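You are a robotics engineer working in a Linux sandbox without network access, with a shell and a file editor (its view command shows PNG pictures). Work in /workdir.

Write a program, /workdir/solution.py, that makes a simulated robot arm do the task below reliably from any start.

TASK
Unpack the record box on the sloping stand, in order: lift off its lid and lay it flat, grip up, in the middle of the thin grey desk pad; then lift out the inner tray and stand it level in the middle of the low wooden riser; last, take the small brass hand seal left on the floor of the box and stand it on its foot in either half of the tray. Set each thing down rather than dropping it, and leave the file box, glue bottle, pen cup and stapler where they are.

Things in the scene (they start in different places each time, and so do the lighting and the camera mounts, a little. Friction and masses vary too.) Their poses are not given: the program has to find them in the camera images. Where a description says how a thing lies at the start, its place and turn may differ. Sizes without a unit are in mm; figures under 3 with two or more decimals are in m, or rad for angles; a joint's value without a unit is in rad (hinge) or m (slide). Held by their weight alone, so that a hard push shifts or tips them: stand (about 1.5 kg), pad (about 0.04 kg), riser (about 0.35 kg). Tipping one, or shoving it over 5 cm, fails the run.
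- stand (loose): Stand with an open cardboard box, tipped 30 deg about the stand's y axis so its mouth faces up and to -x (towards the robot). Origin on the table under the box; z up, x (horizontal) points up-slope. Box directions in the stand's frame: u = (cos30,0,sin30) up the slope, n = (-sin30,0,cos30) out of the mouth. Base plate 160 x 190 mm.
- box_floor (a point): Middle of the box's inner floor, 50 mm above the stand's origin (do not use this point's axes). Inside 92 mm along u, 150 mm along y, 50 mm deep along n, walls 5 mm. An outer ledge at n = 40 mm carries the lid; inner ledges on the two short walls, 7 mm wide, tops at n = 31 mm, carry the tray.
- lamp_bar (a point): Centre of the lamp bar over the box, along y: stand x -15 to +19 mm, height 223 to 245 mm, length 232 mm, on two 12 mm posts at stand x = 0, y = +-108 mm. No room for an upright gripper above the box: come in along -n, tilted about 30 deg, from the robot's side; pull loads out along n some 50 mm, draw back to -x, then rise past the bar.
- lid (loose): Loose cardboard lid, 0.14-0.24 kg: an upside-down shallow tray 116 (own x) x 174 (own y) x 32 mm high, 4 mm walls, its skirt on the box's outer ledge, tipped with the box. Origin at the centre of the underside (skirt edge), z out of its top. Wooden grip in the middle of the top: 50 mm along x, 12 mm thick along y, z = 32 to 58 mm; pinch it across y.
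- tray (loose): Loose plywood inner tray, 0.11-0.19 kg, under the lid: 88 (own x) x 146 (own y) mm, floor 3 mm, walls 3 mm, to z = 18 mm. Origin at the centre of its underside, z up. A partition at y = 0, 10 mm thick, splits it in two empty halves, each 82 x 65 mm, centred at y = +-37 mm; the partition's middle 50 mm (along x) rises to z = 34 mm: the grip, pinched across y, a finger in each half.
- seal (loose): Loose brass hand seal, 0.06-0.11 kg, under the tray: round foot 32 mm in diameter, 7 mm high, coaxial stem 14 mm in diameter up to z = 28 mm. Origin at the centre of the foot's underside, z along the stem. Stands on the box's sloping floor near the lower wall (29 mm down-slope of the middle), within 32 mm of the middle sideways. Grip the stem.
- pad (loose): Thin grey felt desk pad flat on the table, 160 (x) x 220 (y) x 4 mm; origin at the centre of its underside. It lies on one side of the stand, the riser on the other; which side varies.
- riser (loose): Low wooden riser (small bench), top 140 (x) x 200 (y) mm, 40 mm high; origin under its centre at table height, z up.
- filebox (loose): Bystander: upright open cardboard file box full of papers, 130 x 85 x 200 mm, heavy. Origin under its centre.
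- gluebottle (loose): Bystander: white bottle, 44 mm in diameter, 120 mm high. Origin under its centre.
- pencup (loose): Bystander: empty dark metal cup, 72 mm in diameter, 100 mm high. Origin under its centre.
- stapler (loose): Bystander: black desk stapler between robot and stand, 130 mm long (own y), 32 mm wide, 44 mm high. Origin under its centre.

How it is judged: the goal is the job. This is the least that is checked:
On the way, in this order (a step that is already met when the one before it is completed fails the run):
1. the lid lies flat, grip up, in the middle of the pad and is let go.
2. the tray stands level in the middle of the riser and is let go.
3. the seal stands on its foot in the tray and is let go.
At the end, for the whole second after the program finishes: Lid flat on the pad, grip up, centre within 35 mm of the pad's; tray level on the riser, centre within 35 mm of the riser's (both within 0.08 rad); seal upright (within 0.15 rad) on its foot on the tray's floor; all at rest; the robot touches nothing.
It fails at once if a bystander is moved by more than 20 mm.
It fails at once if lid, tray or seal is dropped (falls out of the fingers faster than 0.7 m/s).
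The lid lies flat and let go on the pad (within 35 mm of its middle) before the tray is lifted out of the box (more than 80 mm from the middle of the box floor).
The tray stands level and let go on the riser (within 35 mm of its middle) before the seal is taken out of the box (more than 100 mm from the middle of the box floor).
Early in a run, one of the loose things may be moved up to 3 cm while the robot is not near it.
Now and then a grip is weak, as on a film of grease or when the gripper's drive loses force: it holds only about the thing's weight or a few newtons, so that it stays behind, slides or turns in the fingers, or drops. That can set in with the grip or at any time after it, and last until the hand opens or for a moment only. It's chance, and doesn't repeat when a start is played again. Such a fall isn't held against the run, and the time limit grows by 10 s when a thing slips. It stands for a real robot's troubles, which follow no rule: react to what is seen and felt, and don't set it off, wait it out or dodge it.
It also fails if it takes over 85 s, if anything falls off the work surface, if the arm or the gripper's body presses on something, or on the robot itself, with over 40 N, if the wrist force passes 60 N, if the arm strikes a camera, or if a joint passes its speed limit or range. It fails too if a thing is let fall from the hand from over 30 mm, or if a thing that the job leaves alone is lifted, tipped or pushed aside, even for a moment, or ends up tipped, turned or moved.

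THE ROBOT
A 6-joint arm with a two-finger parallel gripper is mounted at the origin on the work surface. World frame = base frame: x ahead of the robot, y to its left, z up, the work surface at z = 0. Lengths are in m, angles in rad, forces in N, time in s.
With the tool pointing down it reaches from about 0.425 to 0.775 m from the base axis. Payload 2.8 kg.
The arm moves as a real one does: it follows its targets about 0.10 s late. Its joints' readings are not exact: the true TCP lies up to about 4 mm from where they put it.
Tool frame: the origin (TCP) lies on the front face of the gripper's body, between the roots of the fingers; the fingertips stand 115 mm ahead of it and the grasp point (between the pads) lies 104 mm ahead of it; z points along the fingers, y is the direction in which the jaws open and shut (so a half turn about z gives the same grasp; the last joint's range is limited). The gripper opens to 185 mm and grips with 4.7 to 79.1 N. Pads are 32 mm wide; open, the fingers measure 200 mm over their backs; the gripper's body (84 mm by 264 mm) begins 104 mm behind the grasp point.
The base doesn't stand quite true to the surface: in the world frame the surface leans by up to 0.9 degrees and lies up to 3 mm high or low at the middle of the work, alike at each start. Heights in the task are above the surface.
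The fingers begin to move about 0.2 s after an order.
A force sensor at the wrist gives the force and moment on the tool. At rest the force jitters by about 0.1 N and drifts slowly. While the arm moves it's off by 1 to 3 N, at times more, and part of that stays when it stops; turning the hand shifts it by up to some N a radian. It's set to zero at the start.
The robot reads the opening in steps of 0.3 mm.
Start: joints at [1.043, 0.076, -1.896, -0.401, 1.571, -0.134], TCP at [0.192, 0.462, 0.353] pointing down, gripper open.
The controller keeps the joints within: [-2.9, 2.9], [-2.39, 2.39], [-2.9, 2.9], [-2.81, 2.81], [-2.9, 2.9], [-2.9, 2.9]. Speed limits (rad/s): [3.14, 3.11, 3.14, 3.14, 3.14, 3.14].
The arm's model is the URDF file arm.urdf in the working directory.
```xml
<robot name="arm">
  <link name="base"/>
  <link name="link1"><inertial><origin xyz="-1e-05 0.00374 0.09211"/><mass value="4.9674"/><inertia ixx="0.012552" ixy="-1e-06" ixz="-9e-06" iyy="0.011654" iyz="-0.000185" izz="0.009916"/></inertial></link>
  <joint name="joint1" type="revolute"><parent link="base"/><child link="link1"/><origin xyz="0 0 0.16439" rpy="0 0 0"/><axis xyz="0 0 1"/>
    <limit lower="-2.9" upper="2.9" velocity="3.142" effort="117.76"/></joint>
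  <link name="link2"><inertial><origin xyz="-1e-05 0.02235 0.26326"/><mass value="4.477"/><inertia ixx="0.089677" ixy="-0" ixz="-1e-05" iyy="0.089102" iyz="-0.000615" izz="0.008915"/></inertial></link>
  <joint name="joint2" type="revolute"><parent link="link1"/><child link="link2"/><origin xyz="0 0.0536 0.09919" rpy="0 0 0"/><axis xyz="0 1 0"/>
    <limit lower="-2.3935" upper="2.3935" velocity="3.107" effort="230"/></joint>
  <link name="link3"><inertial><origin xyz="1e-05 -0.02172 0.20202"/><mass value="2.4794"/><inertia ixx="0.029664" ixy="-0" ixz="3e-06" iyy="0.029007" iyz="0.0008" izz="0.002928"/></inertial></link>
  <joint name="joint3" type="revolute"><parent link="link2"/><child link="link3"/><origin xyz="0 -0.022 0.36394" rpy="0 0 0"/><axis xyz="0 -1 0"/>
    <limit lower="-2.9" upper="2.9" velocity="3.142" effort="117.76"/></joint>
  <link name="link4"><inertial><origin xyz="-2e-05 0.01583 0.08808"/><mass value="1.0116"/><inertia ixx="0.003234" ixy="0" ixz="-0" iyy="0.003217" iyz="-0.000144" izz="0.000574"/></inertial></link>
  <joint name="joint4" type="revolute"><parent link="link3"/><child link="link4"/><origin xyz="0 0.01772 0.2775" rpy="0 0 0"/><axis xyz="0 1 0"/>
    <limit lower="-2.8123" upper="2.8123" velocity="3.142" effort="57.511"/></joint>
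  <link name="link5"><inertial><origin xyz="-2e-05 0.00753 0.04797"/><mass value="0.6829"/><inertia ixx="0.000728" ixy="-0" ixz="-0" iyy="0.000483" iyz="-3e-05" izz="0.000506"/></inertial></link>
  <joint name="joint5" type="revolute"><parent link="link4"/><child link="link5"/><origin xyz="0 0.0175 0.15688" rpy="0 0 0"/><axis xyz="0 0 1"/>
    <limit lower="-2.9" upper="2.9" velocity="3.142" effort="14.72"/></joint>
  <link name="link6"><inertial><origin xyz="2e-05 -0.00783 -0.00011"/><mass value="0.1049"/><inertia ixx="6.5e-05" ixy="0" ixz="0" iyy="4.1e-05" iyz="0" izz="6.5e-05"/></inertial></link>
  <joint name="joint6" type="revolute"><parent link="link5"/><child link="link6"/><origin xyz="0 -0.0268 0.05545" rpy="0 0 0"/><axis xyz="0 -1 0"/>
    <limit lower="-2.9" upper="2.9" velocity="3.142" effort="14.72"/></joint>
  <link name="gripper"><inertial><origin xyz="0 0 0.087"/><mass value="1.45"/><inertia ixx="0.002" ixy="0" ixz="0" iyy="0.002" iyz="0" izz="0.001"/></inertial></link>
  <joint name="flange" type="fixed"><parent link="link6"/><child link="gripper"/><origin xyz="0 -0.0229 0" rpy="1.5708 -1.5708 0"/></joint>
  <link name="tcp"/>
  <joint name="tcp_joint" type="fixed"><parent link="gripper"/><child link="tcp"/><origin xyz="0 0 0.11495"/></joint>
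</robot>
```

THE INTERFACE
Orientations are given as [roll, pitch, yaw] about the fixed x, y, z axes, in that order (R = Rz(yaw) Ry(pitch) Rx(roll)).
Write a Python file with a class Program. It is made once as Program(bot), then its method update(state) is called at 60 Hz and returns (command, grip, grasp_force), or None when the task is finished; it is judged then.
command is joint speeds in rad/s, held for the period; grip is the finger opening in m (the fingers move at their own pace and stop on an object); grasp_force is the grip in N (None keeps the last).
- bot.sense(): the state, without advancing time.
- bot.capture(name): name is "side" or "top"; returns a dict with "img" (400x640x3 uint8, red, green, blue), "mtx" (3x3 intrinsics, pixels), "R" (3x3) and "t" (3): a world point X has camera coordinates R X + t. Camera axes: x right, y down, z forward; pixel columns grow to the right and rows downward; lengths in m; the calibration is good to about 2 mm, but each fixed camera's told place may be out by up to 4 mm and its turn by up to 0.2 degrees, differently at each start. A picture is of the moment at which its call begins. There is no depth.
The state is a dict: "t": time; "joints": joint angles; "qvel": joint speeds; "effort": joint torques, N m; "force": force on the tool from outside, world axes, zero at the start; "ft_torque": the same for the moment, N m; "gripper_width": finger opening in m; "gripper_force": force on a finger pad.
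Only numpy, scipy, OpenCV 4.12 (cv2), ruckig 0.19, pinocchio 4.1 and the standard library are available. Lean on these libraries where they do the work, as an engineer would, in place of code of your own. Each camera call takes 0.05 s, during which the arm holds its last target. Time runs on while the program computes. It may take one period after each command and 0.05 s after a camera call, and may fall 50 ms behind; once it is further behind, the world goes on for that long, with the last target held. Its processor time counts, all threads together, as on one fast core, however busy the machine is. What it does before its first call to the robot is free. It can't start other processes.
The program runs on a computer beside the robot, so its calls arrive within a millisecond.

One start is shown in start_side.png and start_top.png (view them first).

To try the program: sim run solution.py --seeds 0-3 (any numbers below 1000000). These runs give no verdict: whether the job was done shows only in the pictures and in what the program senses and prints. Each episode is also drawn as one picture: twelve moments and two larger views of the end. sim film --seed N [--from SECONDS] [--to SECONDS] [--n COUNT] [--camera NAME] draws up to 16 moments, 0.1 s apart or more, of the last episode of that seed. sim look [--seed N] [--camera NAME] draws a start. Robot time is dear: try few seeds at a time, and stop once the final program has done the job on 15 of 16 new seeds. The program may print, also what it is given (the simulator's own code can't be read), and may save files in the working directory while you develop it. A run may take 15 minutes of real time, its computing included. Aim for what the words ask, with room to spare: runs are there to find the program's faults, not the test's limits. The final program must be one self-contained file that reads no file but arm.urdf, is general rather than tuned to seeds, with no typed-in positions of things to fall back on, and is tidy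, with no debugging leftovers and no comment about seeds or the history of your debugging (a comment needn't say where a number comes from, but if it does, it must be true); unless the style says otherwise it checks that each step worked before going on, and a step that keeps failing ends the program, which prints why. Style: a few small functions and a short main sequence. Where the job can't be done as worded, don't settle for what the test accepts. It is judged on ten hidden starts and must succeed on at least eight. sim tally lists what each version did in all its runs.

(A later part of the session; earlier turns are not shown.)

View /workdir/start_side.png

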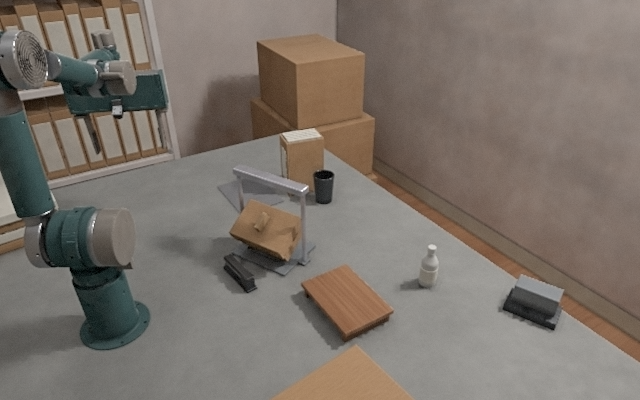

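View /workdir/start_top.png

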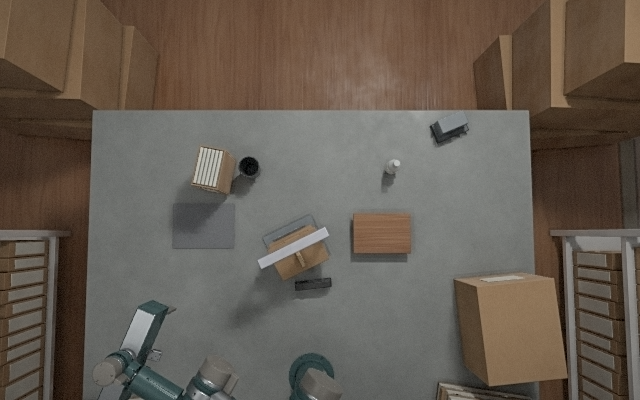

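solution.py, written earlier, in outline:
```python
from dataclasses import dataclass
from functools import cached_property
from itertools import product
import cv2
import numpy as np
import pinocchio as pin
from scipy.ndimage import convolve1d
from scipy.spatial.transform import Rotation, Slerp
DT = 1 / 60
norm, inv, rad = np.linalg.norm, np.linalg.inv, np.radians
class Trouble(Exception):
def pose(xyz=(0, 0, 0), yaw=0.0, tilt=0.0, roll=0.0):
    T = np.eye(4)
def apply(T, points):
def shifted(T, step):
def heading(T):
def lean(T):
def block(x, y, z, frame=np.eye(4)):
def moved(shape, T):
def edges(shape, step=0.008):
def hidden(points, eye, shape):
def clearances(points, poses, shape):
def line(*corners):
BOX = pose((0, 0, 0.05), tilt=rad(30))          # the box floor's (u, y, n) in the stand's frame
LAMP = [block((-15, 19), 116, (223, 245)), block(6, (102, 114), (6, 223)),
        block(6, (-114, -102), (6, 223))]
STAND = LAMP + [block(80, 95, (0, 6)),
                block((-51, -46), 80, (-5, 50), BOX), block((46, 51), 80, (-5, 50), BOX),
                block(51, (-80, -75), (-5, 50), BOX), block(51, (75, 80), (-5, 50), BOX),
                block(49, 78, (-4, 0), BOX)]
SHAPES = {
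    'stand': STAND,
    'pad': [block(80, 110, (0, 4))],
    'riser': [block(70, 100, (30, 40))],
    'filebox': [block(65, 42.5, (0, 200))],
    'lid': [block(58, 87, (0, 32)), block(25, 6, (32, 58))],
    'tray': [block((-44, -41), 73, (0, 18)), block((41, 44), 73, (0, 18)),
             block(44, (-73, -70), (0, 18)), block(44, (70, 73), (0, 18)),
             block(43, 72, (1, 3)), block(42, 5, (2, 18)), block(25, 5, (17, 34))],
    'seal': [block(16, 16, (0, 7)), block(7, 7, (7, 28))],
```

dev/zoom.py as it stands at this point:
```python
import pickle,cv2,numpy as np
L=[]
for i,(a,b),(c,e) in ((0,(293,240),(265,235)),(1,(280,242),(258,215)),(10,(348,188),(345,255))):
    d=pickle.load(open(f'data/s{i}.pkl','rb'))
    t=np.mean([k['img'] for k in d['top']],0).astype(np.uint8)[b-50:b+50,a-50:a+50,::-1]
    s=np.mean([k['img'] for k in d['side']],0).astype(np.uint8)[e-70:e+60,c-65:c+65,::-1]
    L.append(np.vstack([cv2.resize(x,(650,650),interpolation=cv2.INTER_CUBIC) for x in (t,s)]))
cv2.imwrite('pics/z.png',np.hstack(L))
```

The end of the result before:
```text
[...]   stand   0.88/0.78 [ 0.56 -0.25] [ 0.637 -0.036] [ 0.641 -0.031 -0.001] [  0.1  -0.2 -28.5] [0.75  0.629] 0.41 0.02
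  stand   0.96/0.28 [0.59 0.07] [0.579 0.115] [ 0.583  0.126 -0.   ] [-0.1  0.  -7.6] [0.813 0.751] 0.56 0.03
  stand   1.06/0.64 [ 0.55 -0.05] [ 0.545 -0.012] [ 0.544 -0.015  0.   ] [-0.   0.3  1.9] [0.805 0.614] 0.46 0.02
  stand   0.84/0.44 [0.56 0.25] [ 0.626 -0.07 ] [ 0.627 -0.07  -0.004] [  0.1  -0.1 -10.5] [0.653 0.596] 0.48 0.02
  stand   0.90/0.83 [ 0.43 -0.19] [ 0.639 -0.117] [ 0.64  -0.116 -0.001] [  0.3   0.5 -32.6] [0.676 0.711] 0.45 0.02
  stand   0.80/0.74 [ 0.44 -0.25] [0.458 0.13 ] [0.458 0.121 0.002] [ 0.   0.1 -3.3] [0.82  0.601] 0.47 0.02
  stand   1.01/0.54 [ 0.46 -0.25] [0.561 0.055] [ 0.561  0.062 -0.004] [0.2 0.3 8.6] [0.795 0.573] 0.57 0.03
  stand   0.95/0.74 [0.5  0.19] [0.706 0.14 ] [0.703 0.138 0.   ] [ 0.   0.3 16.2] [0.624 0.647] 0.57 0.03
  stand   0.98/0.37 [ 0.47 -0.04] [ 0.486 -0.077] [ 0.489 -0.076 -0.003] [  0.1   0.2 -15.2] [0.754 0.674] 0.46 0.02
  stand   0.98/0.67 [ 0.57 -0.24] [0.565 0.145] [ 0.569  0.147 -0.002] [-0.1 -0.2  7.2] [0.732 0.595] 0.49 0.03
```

```bash
cd /workdir; cp solution.py dev/p1.py; cat > dev/p2.py <<'E'


@dataclass
class Load:
    """How a thing is carried; lengths are in its own frame."""
    name: str
    target: str
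    target_height: float    # of the target's surface that the thing stands on
    seat: np.ndarray        # its pose in the box, in the stand's frame
    thickness: float        # of the part that is pinched
    floor: float            # height of the surface beside that part, which the fingertips touch
    tips: float             # the fingertips' height when gripping
    reach: float            # the fingers' offset along x
    lift: float             # travel that frees it from the box
    force: float


LID = Load('lid', 'pad', 0.004, BOX @ pose((-0.002, 0, 0.040)), 0.012, 0.032, 0.036, -0.005, 0.025, 40)
TRAY = Load('tray', 'riser', 0.040, BOX @ pose((-0.001, 0, 0.031)), 0.010, 0.003, 0.010, -0.007, 0.034, 40)
SEAL = Load('seal', 'tray', 0.003, BOX @ pose((-0.030, 0, 0)), 0.014, 0.0, 0.010, 0.011, 0.063, 30)

OPENING = 0.050
HAND = [block(42, 132, (115, 195)), block(42, 42, (195, 350)), block(16, 32.5, (0, 115))]
HAND_POINTS = edges(HAND, 0.014)[0]
CARRY_HEIGHT = 0.14                             # of a load's underside: above bottle and cup
VANTAGE = pose((0.34, 0, 0.18))                 # hand drawn back, out of the cameras' way


# ---------------------------------------------------------------- vision

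class View:
    """A camera's picture as log brightness and two colour contrasts, with its calibration."""

    def __init__(self, shots):
        self.K, self.R, self.t = (shots[0][key] for key in ('mtx', 'R', 't'))
        self.eye = -self.R.T @ self.t
        self.rgb = np.mean([shot['img'] for shot in shots], axis=0, dtype=np.float32)
        self.img = cv2.transform(cv2.log(self.rgb + 10), np.float32([[1 / 3] * 3, [2, -2, 0], [1, 1, -2]]))

    def project(self, points):
        c = (points @ self.R.T + self.t) @ self.K.T
        return c[..., :2] / c[..., 2:]

    def unproject(self, pixel, z):
        ray = self.R.T @ inv(self.K) @ [*pixel, 1]
        return self.eye + ray * (z - self.eye[2]) / ray[2]

    def normals(self, points, directions):
        along = self.project(points + 1e-3 * directions) - self.project(points)
        return along[:, ::-1] * [1, -1] / norm(along, axis=1, keepdims=True)

    def sample(self, pixels):
        return cv2.remap(self.img, pixels.astype(np.float32), None, cv2.INTER_LINEAR,
                         borderMode=cv2.BORDER_REPLICATE)

    @cached_property
    def field(self):
        """Per pixel: the edge direction (as a doubled angle) and how wood-coloured it is."""
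        smooth = cv2.GaussianBlur(self.img, (0, 0), 0.8)
        gx, gy = (cv2.Sobel(smooth, -1, *d, ksize=1) for d in ((1, 0), (0, 1)))
        xx, xy, yy = (cv2.transform(p, np.ones((1, 3))) for p in (gx * gx, gx * gy, gy * gy))
        energy = xx + yy + 0.04 ** 2
        table = np.median(smooth[150:300:4, 200:440:4, 2])
        warm = np.clip((smooth[..., 2] - table - 0.2) * 4, 0, 1)
        return cv2.merge([(xx - yy) / energy, 2 * xy / energy, warm])

    def erase(self, shape):
        """Keep something already identified out of later searches."""
        for part in shape:
            outline = cv2.convexHull(np.rint(self.project(edges([part], 0.004)[0])).astype(np.int32))
            cv2.fillConvexPoly(self.field, outline, (0, 0, 0))
            cv2.polylines(self.field, [outline], True, (0, 0, 0), 4)


def search(view, shape, guesses, radius, warmth):
    """Slide each guess up to `radius` pixels to its best match; the results, best first."""
    points, directions = edges(shape)
    found = []
    for T in guesses:
        p = apply(T, points)
        seen = ~hidden(p, view.eye, moved(shape, T))
        pixels = view.project(p[seen])
        nx, ny = view.normals(p[seen], directions[seen] @ T[:3, :3].T).T
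        corner = pixels.min(0).astype(int)
        at = np.rint(pixels - corner).astype(np.int32)
        template = np.zeros((*(at.max(0)[::-1] + 1), 3), np.float32)
        cv2.fillConvexPoly(template, cv2.convexHull(at), (0, 0, 1))
        template *= warmth / template.sum()
        np.add.at(template[..., :2], (at[:, 1], at[:, 0]), np.c_[nx * nx - ny * ny, 2 * nx * ny] / len(at))
        low, high = np.maximum(corner - radius, 0), corner + at.max(0) + 1 + radius
        region = view.field[low[1]:high[1], low[0]:high[0]]
        if np.all(np.greater_equal(region.shape, template.shape)):
            _, score, _, best = cv2.minMaxLoc(cv2.matchTemplate(region, template, cv2.TM_CCORR))
            middle = p[seen].mean(0)
            step = view.unproject(view.project(middle) + low + best - corner, middle[2]) - middle
            found.append((score, shifted(T, step)))
    return [T for _, T in sorted(found, key=lambda f: -f[0])]


def fit(views, shape, T, spread, others, contrast=0.06):
    """Pull a shape's visible edges onto the pictures' edges: (score from 0 to 1, pose).

    `spread` is the expected error of the pose (3 shifts, 3 turns). Each camera's picture may
    also shift a little, which absorbs its calibration error.
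    """
    points, directions = edges(shape)
    seen = [~hidden(apply(T, points), view.eye, moved(shape, T) + others) for view in views]
    prior = np.r_[spread, [1.2] * 2 * len(views)] ** -2.0
    x, T, across = np.zeros(len(prior)), T.copy(), np.arange(-6, 6.1, 0.5)
    for width in (2.5, 2, 1.5, 1.2, 1, 0.8, 0.7, 0.7):
        A, b, support = np.diag(prior), -prior * x, [np.zeros(10)]
        for k, view in enumerate(views):
            if not seen[k].any():
                continue
            p, shift = apply(T, points[seen[k]]), slice(6 + 2 * k, 8 + 2 * k)
            pixels, n = view.project(p), view.normals(p, directions[seen[k]] @ T[:3, :3].T)
            probes = (pixels + x[shift])[:, None] + across[:, None] * n[:, None]
            profile = sum(view.sample(probes + s * n[:, None, ::-1] * [1, -1]) for s in (-1, 0, 1)) / 3
            step = norm(profile[:, 2:] - profile[:, :-2], axis=2) + 1e-6
            edge = (step / cv2.dilate(step, np.ones((1, 7)))) ** 4 / (1 + (contrast / step) ** 2)
            weight = edge * np.exp(-0.5 * (across[1:-1] / width) ** 2)
            total = weight.sum(1) + 1e-9
            J = np.zeros((len(p), len(x)))
            J[:, :3] = np.transpose([((view.project(p + 1e-4 * e) - pixels) * n).sum(1) for e in np.eye(3)]) / 1e-4
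            J[:, 3:6], J[:, shift] = np.cross(p - T[:3, 3], J[:, :3]), n
            weighted = J.T * total / (total + 0.5)
            A, b = A + weighted @ J, b + weighted @ (weight @ across[1:-1] / total)
            support.append(edge[:, abs(across[1:-1]) < 0.6].max(1))
        dx = np.linalg.solve(A, b)
        x += dx
        T[:3, :3], T[:3, 3] = pin.exp3(dx[3:6]) @ T[:3, :3], T[:3, 3] + dx[:3]
    return np.concatenate(support).mean(), T


STANDING = [0.02, 0.02, 0.004, 0.003, 0.003, 0.1]
TUMBLED = [0.02, 0.02, 0.02, 0.3, 0.3, 0.3]
WARMTH = {'riser': 0.6, 'filebox': 0.2, 'stand': 0.6, 'pad': -0.6}


class Scene:
    """Where the things are, as far as the cameras have seen."""

    def __init__(self, bot, arm):
        self.bot, self.arm, self.poses = bot, arm, {}

    def look(self, frames=1):
        self.views = [View([self.bot.capture(name) for _ in range(frames)]) for name in ('top', 'side')]

    def shape(self, *without):
        return [part for name, T in self.poses.items() if name not in without for part in moved(SHAPES[name], T)]

    def best_fit(self, name, guesses, spread, shape=None, without=()):
        others = self.shape(name, *without) + self.arm.shape()
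        contrast = 0.03 if name == 'pad' else 0.06
        return max((fit(self.views, shape or SHAPES[name], T, spread, others, contrast) for T in guesses),
                   key=lambda result: result[0])

    def survey(self):
        """Find the furniture anywhere within the arm's reach."""
        self.look(frames=3)
        top = self.views[0]
        for name, warmth in WARMTH.items():
            shape, spots, radius = SHAPES[name], product([0.6], (-0.3, 0.3)), 75
            if name == 'stand':
                shape = LAMP + moved(SHAPES['lid'], LID.seat)
                spots, radius = product((0.5, 0.66), (-0.16, 0, 0.16)), 32
            guesses = [pose((*spot, 0), yaw) for spot in spots for yaw in rad(np.arange(-44, 45, 4))]
            score, T = self.best_fit(name, search(top, shape, guesses, radius, warmth)[:3], STANDING, shape)
            self.log('survey', name, score, T)
            if score < 0.35:
                raise Trouble(f'cannot find the {name}')
            self.poses[name] = T
            top.erase(moved(shape, T))
        self.poses['lid'] = self.poses['stand'] @ LID.seat

    def log(self, *a): pass

    def track(self, name, contents=None):
        """Follow a piece of furniture that may have been nudged since it was last seen."""
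        old, shape = self.poses[name], SHAPES[name]
        if contents is LID:
            shape = LAMP + moved(SHAPES['lid'], LID.seat)
        without = [contents.name] if contents else []
        guesses = [old @ pose(yaw=yaw) for yaw in rad([-10, -5, 0, 5, 10])]
        guesses = search(self.views[0], shape, guesses, 13, WARMTH[name])[:2]
        stay, move = (self.best_fit(name, g, STANDING, shape, without) for g in ([old], guesses))
        score, T = move if move[0] > stay[0] + 0.05 else stay
        self.log('track', name, score, T)
        if score > 0.35:
            self.poses[name] = T


# ---------------------------------------------------------------- the arm

class Arm:
    """Kinematics and motions. A motion is a generator that sets the targets once per period."""
    TCP = pose((0, 0, 0.115), roll=np.pi)       # in the hand frame
    LOW = np.array([-2.8, -2.3, -2.84, -2.35, 0.5, -2.8])   # joints 3, 4: short of folding onto itself
    HIGH = np.array([2.8, 2.3, -0.25, 2.3, 2.64, 2.8])

    def __init__(self, bot):
        self.model = pin.buildModelFromUrdf('arm.urdf')
        self.data, self.tcp = self.model.createData(), self.model.getFrameId('tcp')
        self.state = bot.sense()
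        self.q = np.array(self.state['joints'])
        self.opening, self.force, self.holding = OPENING, 5.0, None

    def hand(self, q=None):
        """The hand's pose: as measured, or at the given joint angles."""
        pin.framesForwardKinematics(self.model, self.data, np.array(self.state['joints']) if q is None else q)
        return self.data.oMf[self.tcp].homogeneous @ inv(self.TCP)

    def shape(self):
        """Blocks round the hand and links, to tell what they hide from the cameras."""
        parts = moved(HAND[:2], self.hand())
        half = 500 * self.state['gripper_width']
        parts += moved([block(18, (s * (half + 4) - 6, s * (half + 4) + 6), (-2, 115)) for s in (-1, 1)], self.hand())
        for joint, link in ((2, block(55, (-60, 80), (-60, 420))), (3, block(50, (-70, 50), (-50, 320))),
                            (4, block(45, (-40, 60), (-45, 255)))):
            parts += moved([link], self.data.oMi[joint].homogeneous)
        return parts

    def solve(self, T, q):
        """Joint angles near q that put the hand at T, or None."""
        goal = pin.SE3(T @ self.TCP)
        for _ in range(40):
            J = pin.computeFrameJacobian(self.model, self.data, q, self.tcp)
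            error = pin.log6(pin.updateFramePlacement(self.model, self.data, self.tcp).actInv(goal)).vector
            if norm(error) < 1e-5:
                return q if np.all((q > self.LOW) & (q < self.HIGH)) else None
            step = np.linalg.solve(J.T @ J + 1e-6 * np.eye(6), J.T @ error)
            q = q + step * min(1, 0.3 / abs(step).max())
        return None

    def solve_all(self, poses, q=None):
        if q is None:
            q = np.array([np.arctan2(poses[0][1, 3], poses[0][0, 3]), 0.4, -2, -0.8, 1.57, 0])
        path = []
        for T in poses:
            q = self.solve(T, q)
            if q is None:
                return None
            path.append(q)
        return np.array(path)

    def wait(self, seconds):
        for _ in range(round(seconds / DT)):
            yield

    def follow(self, poses, speed):
        """Move through closely spaced poses at the speed(s) given, with smoothed corners and ends."""
        path = self.solve_all(poses, self.q)
        if path is None:
            raise Trouble('the way is out of reach')
        steps = norm(np.diff(np.array(poses)[:, :3, 3], axis=0), axis=1)
        times = np.r_[0, np.cumsum(np.maximum(steps / speed, abs(np.diff(path, axis=0)).max(1) / 1.5) + 1e-6)]
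        window = np.hanning(23)
        ticks = np.arange(-10 * DT, times[-1] + 11 * DT, DT)
        dense = np.transpose([np.interp(ticks, times, angles) for angles in path.T])
        for q in convolve1d(dense, window / window.sum(), axis=0, mode='nearest'):
            speeds, self.q = q - self.q, q
            yield
            if self.holding and self.state['gripper_width'] < self.holding.thickness - 0.004:
                yield from self.brake(speeds)
                raise Trouble(f'the {self.holding.name} slipped out of the fingers')

    def brake(self, step):
        for share in np.linspace(1, 0, 9)[1:]:
            self.q = self.q + share * step
            yield

    def move(self, goal, speed):
        yield from self.follow(line(self.hand(self.q), goal), speed)

    def step(self, shift):
        q = self.solve(shifted(self.hand(self.q), shift), self.q)
        if q is None:
            raise Trouble('the way is out of reach')
        self.q = q

    def mean_force(self, seconds):
        forces = []
        for _ in self.wait(seconds):
            yield
            forces.append(self.state['force'])
        return np.mean(forces, axis=0)

    def touch(self, direction, distance, back_off, speed=0.007):
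        """Creep until something resists, then back off; returns the hand's pose at the contact."""
        yield from self.wait(0.12)
        zero, felt = (yield from self.mean_force(0.08)), 0
        for _ in self.wait(distance / speed):
            self.step(direction * speed * DT)
            yield
            push = (zero - self.state['force']) @ direction
            felt = felt + 1 if push > 2.5 else 0
            if felt > 1 or push > 5:
                contact = self.hand()
                self.step(-direction * speed * 0.12)
                yield from self.move(shifted(self.hand(self.q), -direction * back_off), 0.06)
                return contact
        raise Trouble('felt nothing where a surface should be')

    def pinch(self, load):
        """Close gently, giving way sideways until the fingers are centred, then squeeze."""
        self.opening, self.force = 0.0, 5.0
        zero, side, calm = (yield from self.mean_force(0.2)), self.hand()[:3, 1], 0
        for _ in self.wait(2.0):
            push = (self.state['force'] - zero) @ side
            if abs(push) > 2:
                self.step(side * np.sign(push) * 0.012 * DT)
            calm = calm + 1 if abs(push) <= 2 and self.state['gripper_width'] < load.thickness + 0.002 else 0
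            if calm > 6:
                break
            yield
        self.force = load.force
        yield from self.wait(0.35)
        if abs(self.state['gripper_width'] - load.thickness) > 0.003:
            raise Trouble(f'the fingers missed the {load.name}')
        self.holding = load

    def release(self, opening):
        self.holding, self.opening = None, opening
        yield from self.wait(0.5)


# ---------------------------------------------------------------- the job

class Program:
    def __init__(self, bot):
        self.arm = Arm(bot)
        self.scene = Scene(bot, self.arm)
        self.bias = np.zeros(3)     # where the arm finds the box, less where the cameras see it
        self.steps = self.main()

    def update(self, state):
        arm = self.arm
        arm.state, before = state, arm.q
        try:
            next(self.steps)
        except StopIteration:
            return None
        except Trouble as trouble:
            print(f'Giving up: {trouble}.')
            return None
        return (arm.q - before) / DT, arm.opening, arm.force

    def log(self, *a): pass

    def look(self, frames=1):
        yield from self.arm.wait(0.15)
        self.scene.look(frames)

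    def main(self):
        scene = self.scene
        yield from self.arm.wait(0.05)
        scene.survey()
        for load in (LID, TRAY, SEAL):
            yield from self.travel(VANTAGE)
            yield from self.look(2)
            scene.track('stand', load)
            scene.track(load.target) if load is not SEAL else 0
            scene.poses[load.name] = scene.poses['stand'] @ load.seat
            in_hand = yield from self.pick(load)
            yield from self.place(load, in_hand)
        yield from self.travel(VANTAGE)
        yield from self.look(2)

    def routes(self, start, goal, height):
        """Ways from start to goal as lists of corners, the lowest and shortest first."""
        stand = self.scene.poses['stand']

        def way_out(T):
            x, y, _ = apply(inv(stand), T[:3, 3])
            return (x < -0.12 or abs(y) > 0.2) and [T[:2, 3]] or [apply(stand, (-0.125, y, 0))[:2], T[:2, 3]]

        vias = [[]] + [[apply(stand, (x, y, 0))[:2]] for x in (-0.14, -0.2) for y in (-0.3, -0.2, 0, 0.2, 0.3)]
        found = []
        for z, first, via, last in product((height, height + 0.13), way_out(start), vias, way_out(goal)):
            spots = [start[:3, 3], *[np.r_[xy, z] for xy in (first, *via, last)], goal[:3, 3]]
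            found.append((norm(np.diff(spots, axis=0), axis=1).sum(), spots))
        return [spots for _, spots in sorted(found, key=lambda f: f[0])]

    def travel(self, goal, load=None, in_hand=np.eye(4)):
        """Bring the hand, or the load in it, to the goal by a clear way, level while in the open."""
        arm = self.arm
        start, points = arm.hand(arm.q) @ in_hand, apply(inv(in_hand), HAND_POINTS)
        if load:
            points = np.vstack([points, edges(SHAPES[load.name], 0.012)[0]])
        obstacles = self.scene.shape('pad', *([load.name] if load else []))
        yaws, best = np.unwrap([heading(start), heading(goal)]), (-np.inf,)
        for spots in self.routes(start, goal, CARRY_HEIGHT if load else VANTAGE[2, 3]):
            along = np.r_[0, np.cumsum(norm(np.diff(spots[1:-1], axis=0), axis=1) + 1e-6)]
            level = [pose(p, np.interp(s, along[[0, -1]], yaws)) for p, s in zip(spots[1:-1], along)]
            poses = line(start, *level, goal)
            gaps = clearances(points, poses, obstacles)
            run = np.r_[0, np.cumsum(norm(np.diff(np.array(poses)[:, :3, 3], axis=0), axis=1))]
            wanted = np.minimum(0.03, np.minimum(gaps[0] + 0.1 * run, gaps[-1] + 0.1 * (run[-1] - run)) - 0.005)
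            spare, hands = (gaps - wanted).min(), [T @ inv(in_hand) for T in poses]
            if spare > best[0] and arm.solve_all(hands, arm.q) is not None:
                best = spare, hands, gaps, spots
                if spare >= 0:
                    break
        if best[0] < -0.02:
            raise Trouble('found no clear way')
        _, hands, gaps, spots = best
        self.log('travel', best[0], gaps.min(), np.array(spots).round(2).tolist())
        yield from arm.follow(hands, np.clip(8 * gaps[1:], 0.15, 0.4 if load else 0.55))

    def choose_grasp(self, load, T):
        """The hand's pose in the load's frame: as square as the reach and the lamp bar allow."""
        obstacles = moved(LAMP, self.scene.poses['stand']) + moved(SHAPES['filebox'], self.scene.poses['filebox'])
        best = (0.006, None)
        for tilt in rad([-5, -8, -11, -13, -15, -17]):
            grasp = pose((load.reach, 0, load.tips), tilt=tilt)
            poses = [T @ shifted(grasp, (0, 0, z)) for z in (-0.015, 0, 0.025, load.lift + 0.004)]
            gap = min(clearances(HAND_POINTS, poses, obstacles).min(), 0.02)
            if gap > best[0] and self.arm.solve_all(poses) is not None:
                best = gap, grasp
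                self.log('grasp', np.degrees(tilt), gap, self.arm.solve_all(poses)[-1])
        if best[1] is None:
            raise Trouble(f'cannot reach the {load.name}')
        return best[1]

    def pick(self, load):
        """Grip the load and lift it free; returns its pose in the hand frame."""
        arm, scene = self.arm, self.scene
        T = shifted(scene.poses[load.name], self.bias)
        grasp = self.choose_grasp(load, T)
        up, corner = T[:3, 2], 0.016 * abs(grasp[2, 0])
        arm.opening = OPENING if load is not SEAL else 0.1
        yield from self.travel(shifted(T @ grasp, up * load.lift))
        yield from self.look()
        yield from arm.move(shifted(T @ grasp, up * (load.floor + corner + (0.010 if load is LID else 0.006) - load.tips)), 0.1)
        contact = yield from arm.touch(-up, 0.025, load.tips - load.floor - corner)
        rise = apply(inv(T), contact[:3, 3])[2] - corner - load.floor
        self.bias += rise * up
        self.log('rise', rise)
        if load is SEAL:
            contact = yield from arm.touch(-T[:3, 0], 0.025, 0.003)
            self.log('wall', apply(inv(T), contact[:3, 3]))
            grasp[0, 3] = 0.003
        yield from arm.pinch(load)
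        side = apply(inv(T), arm.hand()[:3, 3])[1]
        self.bias += side * T[:3, 1]
        self.log('side', side, arm.state['gripper_width'])
        yield from self.look()
        yield from arm.move(shifted(arm.hand(arm.q), up * load.lift + 0.001 * T[:3, 0]), 0.1)
        yield from self.look()
        return inv(grasp)

    def choose_spot(self, load, in_hand):
        """The load's pose on its target: lined up with it if the hand has room."""
        target = self.scene.poses[load.target]
        obstacles = self.scene.shape('pad', 'riser', 'lid', 'tray', 'seal')
        offsets = [(0, -0.038), (0, 0.038)] if load is SEAL else [(0, 0)]
        best = (-np.inf, None)
        for turn, offset in product(rad([0, 10, -10, 20, -20, 35, -35, 60, -60, 90, -90, 180]), offsets):
            T = pose(apply(target, (*offset, load.target_height)), heading(target) + turn)
            hands = [shifted(T, (0, 0, z)) @ inv(in_hand) for z in (-0.01, 0.04, CARRY_HEIGHT - T[2, 3])]
            merit = min(clearances(HAND_POINTS, hands, obstacles).min(), 0.025) - 0.01 * abs(turn)
            if merit > best[0] and self.arm.solve_all(hands) is not None:
                best = merit, T
        if best[0] < -0.02:
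            raise Trouble(f'no room to set the {load.name} down')
        self.log('spot', *best)
        return best[1]

    def place(self, load, in_hand):
        arm, up = self.arm, np.array([0, 0, 1.0])
        T = self.choose_spot(load, in_hand)
        yield from self.travel(shifted(T, 0.04 * up), load, in_hand)
        yield from self.look()
        yield from arm.move(shifted(T, 0.012 * up) @ inv(in_hand), 0.1)
        contact = yield from arm.touch(-up, 0.03, 0)
        self.log('placed', (contact @ in_hand)[:3, 3], T[2, 3])
        self.scene.poses[load.name] = shifted(T, up * ((contact @ in_hand)[2, 3] - T[2, 3]))
        yield from arm.release(load.thickness + 0.02)
        yield from arm.move(shifted(arm.hand(arm.q), 0.04 * up), 0.15)
E
cat dev/p1.py dev/p2.py > solution.py
cat > dev/tail.py <<'E'


# ======== development logging (not part of the solution) ========
import pickle as _pk, time as _time, builtins as _b
np.set_printoptions(precision=3, suppress=True, linewidth=220)
_Base = Program
def _fmt(a):
    if isinstance(a, np.ndarray) and a.shape == (4, 4):
        return '%s%s' % ((a[:3, 3] * 1000).round(1), np.degrees(pin.rpy.matrixToRpy(a[:3, :3].copy())).round(1))
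    if isinstance(a, float): return '%.4f' % a
    return str(a)
class _Bot:
    def __init__(s, bot): s.bot, s.shots = bot, []
    def sense(s): return s.bot.sense()
    def capture(s, name):
        k = s.bot.capture(name); s.shots.append((name, s.owner.arm.state, k, dict(s.owner.scene.poses))); return k
class Program(_Base):
    def __init__(s, bot):
        s.b = _Bot(bot); s.b.owner = s; s.rec = []; s.notes = []
        _Base.__init__(s, s.b); s.scene.log = s.log; s.saved = 0
    def log(s, *a):
        s.notes.append((s.arm.state['t'], a)); print('%5.1f' % s.arm.state['t'], *map(_fmt, a))
    def save(s):
        n = '%06d' % (abs(s.b.shots[0][2]['t'][0]) * 1e9 % 1e6)
        _pk.dump((s.rec, s.b.shots, s.notes), open('data/r%s.pkl' % n, 'wb')); return n
    def update(s, st):
        r = _Base.update(s, st)
        s.rec.append((st, s.arm.q, s.arm.opening, s.arm.force, s.arm.holding.name if s.arm.holding else ''))
        if r is None or (st['t'] > 83 and not s.saved): s.saved = 1; print('ID', s.save())
        return r
E
cat > dev/go.sh <<'E'
cd /workdir; cat ${2:-solution.py} dev/tail.py > dev/logged.py; sim run dev/logged.py --seeds $1 > log.txt 2>&1
awk '/^seed .*:/{s=$2; gsub(":","",s)} /^ *ID /{print s,$2}' log.txt | uniq | while read s n; do mv data/r$n.pkl data/run$s.pkl; done
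cat log.txt >> all_logs.txt; cat log.txt
E
time sh dev/go.sh 0
```

```text
seed 0: ran (2.73 s, 1.07 s of it while the program computed)
  peaks (forces smoothed over 0.04 s; joint_speed as a share of its limit): {'wrist_N': 0.03, 'joint_speed': 0.0}
  printed:
      0.1 survey riser 0.6695 [ 494.7 -399.5   -3.3][-0.   0.   3.2]
      0.1 survey filebox 0.6356 [663.4 378.3  -0.3][  0.    0.1 -10.9]
      0.1 survey stand 0.6581 [483.3  58.9   0.7][0.  0.2 4.8]
      0.1 survey pad 0.8784 [427.9 418.1   3.3][ 0.   0.  -1.9]
    Giving up: found no clear way.
    ID 172144
seed 0 drawn, picture: /workdir/pics/film_20_0.png
1 run

real	0m7.265s
user	0m0.053s
sys	0m0.022s
```

```bash
cd /workdir; python3 - <<'E'
s=open('solution.py').read()
s=s.replace("""            error = pin.log6(pin.updateFramePlacement(self.model, self.data, self.tcp).actInv(goal)).vector
""","""            pin.framesForwardKinematics(self.model, self.data, q)
            error = pin.log6(self.data.oMf[self.tcp].actInv(goal)).vector
""")
open('solution.py','w').write(s)
E
time sh dev/go.sh 0
```

```text
seed 0: ran (38.37 s, 1.18 s of it while the program computed)
  peaks (forces smoothed over 0.04 s; joint_speed as a share of its limit): {'wrist_N': 7.83, 'joint_speed': 0.48}
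  printed:
      0.1 survey riser 0.6695 [ 494.7 -399.5   -3.3][-0.   0.   3.2]
      0.1 survey filebox 0.6356 [663.4 378.3  -0.3][  0.    0.1 -10.9]
      0.1 survey stand 0.6581 [483.3  58.9   0.7][0.  0.2 4.8]
      0.1 survey pad 0.8784 [427.9 418.1   3.3][ 0.   0.  -1.9]
      0.1 travel 0.0535 0.0835 [[0.19, 0.46, 0.24], [0.19, 0.46, 0.18], [0.34, 0.0, 0.18], [0.34, 0.0, 0.18]]
      3.0 track stand 0.6693 [482.1  58.7   0.8][0.1 0.4 5.3]
      3.0 track pad 0.8884 [427.9 418.    4.9][ 0.1  0.  -1.8]
      3.0 grasp -8.0000 0.0200 [-0.073  0.405 -2.819 -2.025  1.632 -0.153]
      3.0 travel 0.0050 0.0023 [[0.34, 0.0, 0.18], [0.34, 0.0, 0.18], [0.36, 0.05, 0.18], [0.43, 0.05, 0.14]]
      7.3 rise 0.0017
      8.2 side 0.0001 0.0119
      9.2 spot 0.0250 [427.9 418.    8.9][ 0.   0.  -1.8]
      9.2 travel 0.0026 0.0148 [[0.45, 0.06, 0.11], [0.36, 0.05, 0.14], [0.32, 0.24, 0.14], [0.43, 0.42, 0.14], [0.43, 0.42, 0.05]]
     15.1 placed [0.429 0.419 0.011] 0.0089
     16.3 travel 0.0050 0.0151 [[0.42, 0.42, 0.09], [0.42, 0.42, 0.18], [0.34, 0.0, 0.18], [0.34, 0.0, 0.18]]
     17.9 track stand 0.5833 [479.7  62.5  -2.6][0.1 0.3 5.2]
     17.9 track riser 0.6361 [ 494.6 -399.2   -4.4][-0.   0.1  3. ]
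     17.9 grasp -11.0000 0.0125 [-0.051  0.474 -2.763 -1.989  1.618 -0.134]
     17.9 travel 0.0050 0.0092 [[0.34, -0.0, 0.18], [0.34, -0.0, 0.18], [0.36, 0.05, 0.18], [0.44, 0.06, 0.11]]
     21.5 rise 0.0041
     22.4 side 0.0002 0.0099
     23.5 spot 0.0250 [ 494.7 -399.2   35.6][ 0. -0.  3.]
     23.5 travel 0.0050 0.0206 [[0.45, 0.06, 0.11], [0.36, 0.05, 0.14], [0.36, -0.15, 0.14], [0.49, -0.4, 0.14], [0.49, -0.4, 0.08]]
     29.1 placed [ 0.495 -0.4    0.041] 0.0356
     30.2 travel 0.0050 0.0126 [[0.49, -0.4, 0.09], [0.49, -0.4, 0.18], [0.34, 0.0, 0.18], [0.34, 0.0, 0.18]]
     31.7 track stand 0.6196 [478.   62.5  -2.8][0.1 0.3 5.4]
     31.7 grasp -11.0000 0.0086 [-0.057  0.521 -2.817 -2.091  1.621 -0.142]
     31.7 travel 0.0050 0.0338 [[0.34, 0.0, 0.18], [0.34, 0.0, 0.18], [0.35, 0.05, 0.18], [0.42, 0.06, 0.11]]
     36.3 rise -0.0002
    Giving up: the way is out of reach.
    ID 172144
seed 0 drawn, picture: /workdir/pics/film_21_0.png
1 run

real	0m40.779s
user	0m0.054s
sys	0m0.019s
```

View /workdir/pics/film_21_0.png

```bash
cd /workdir; cat > dev/shots.py <<'E'
import sys,pickle; sys.path.insert(0,'.')
from solution import *
# usage: seed t0 t1 [name]  -> zoomed pairs around thing or hand
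rec,shots,notes=pickle.load(open(f'data/run{sys.argv[1]}.pkl','rb'))
class B:
    def sense(s): return rec[0][0]
arm=Arm(B()); t0,t1=float(sys.argv[2]),float(sys.argv[3]); R=int(sys.argv[5]) if len(sys.argv)>5 else 45
G={}
for name,st,k,poses in shots:
    if t0<=st['t']<=t1: G.setdefault(st['t'],{}).setdefault(name,[]).append((st,k,poses))
cols=[]
for t,g in G.items():
    col=[]
    for name in('top','side'):
        if name not in g: col.append(np.zeros((380,380,3),np.uint8)); continue
        st,_,poses=g[name][0]; v=View([k for _,k,_ in g[name]])
        c=arm.hand(st['joints'])[:3,3] if sys.argv[4]=='hand' else poses[sys.argv[4]][:3,3]+[0,0,.05]
        im=cv2.getRectSubPix(np.clip(v.rgb[...,::-1]*1.3,0,255).astype(np.uint8),(2*R+1,2*R+1),tuple(map(float,v.project(c).round())))
        col.append(cv2.putText(cv2.resize(im,(380,380),interpolation=cv2.INTER_CUBIC),'%.1f'%t,(5,20),0,.6,(0,255,255),2))
    cols.append(np.vstack(col))
while len(cols)>5 and len(cols)%5: cols.append(cols[0]*0)
cv2.imwrite('pics/z.png',np.vstack([np.hstack(cols[i:i+5]) for i in range(0,len(cols),5)]))
E
python3 dev/shots.py 0 8 33 hand
```

View /workdir/pics/z.png

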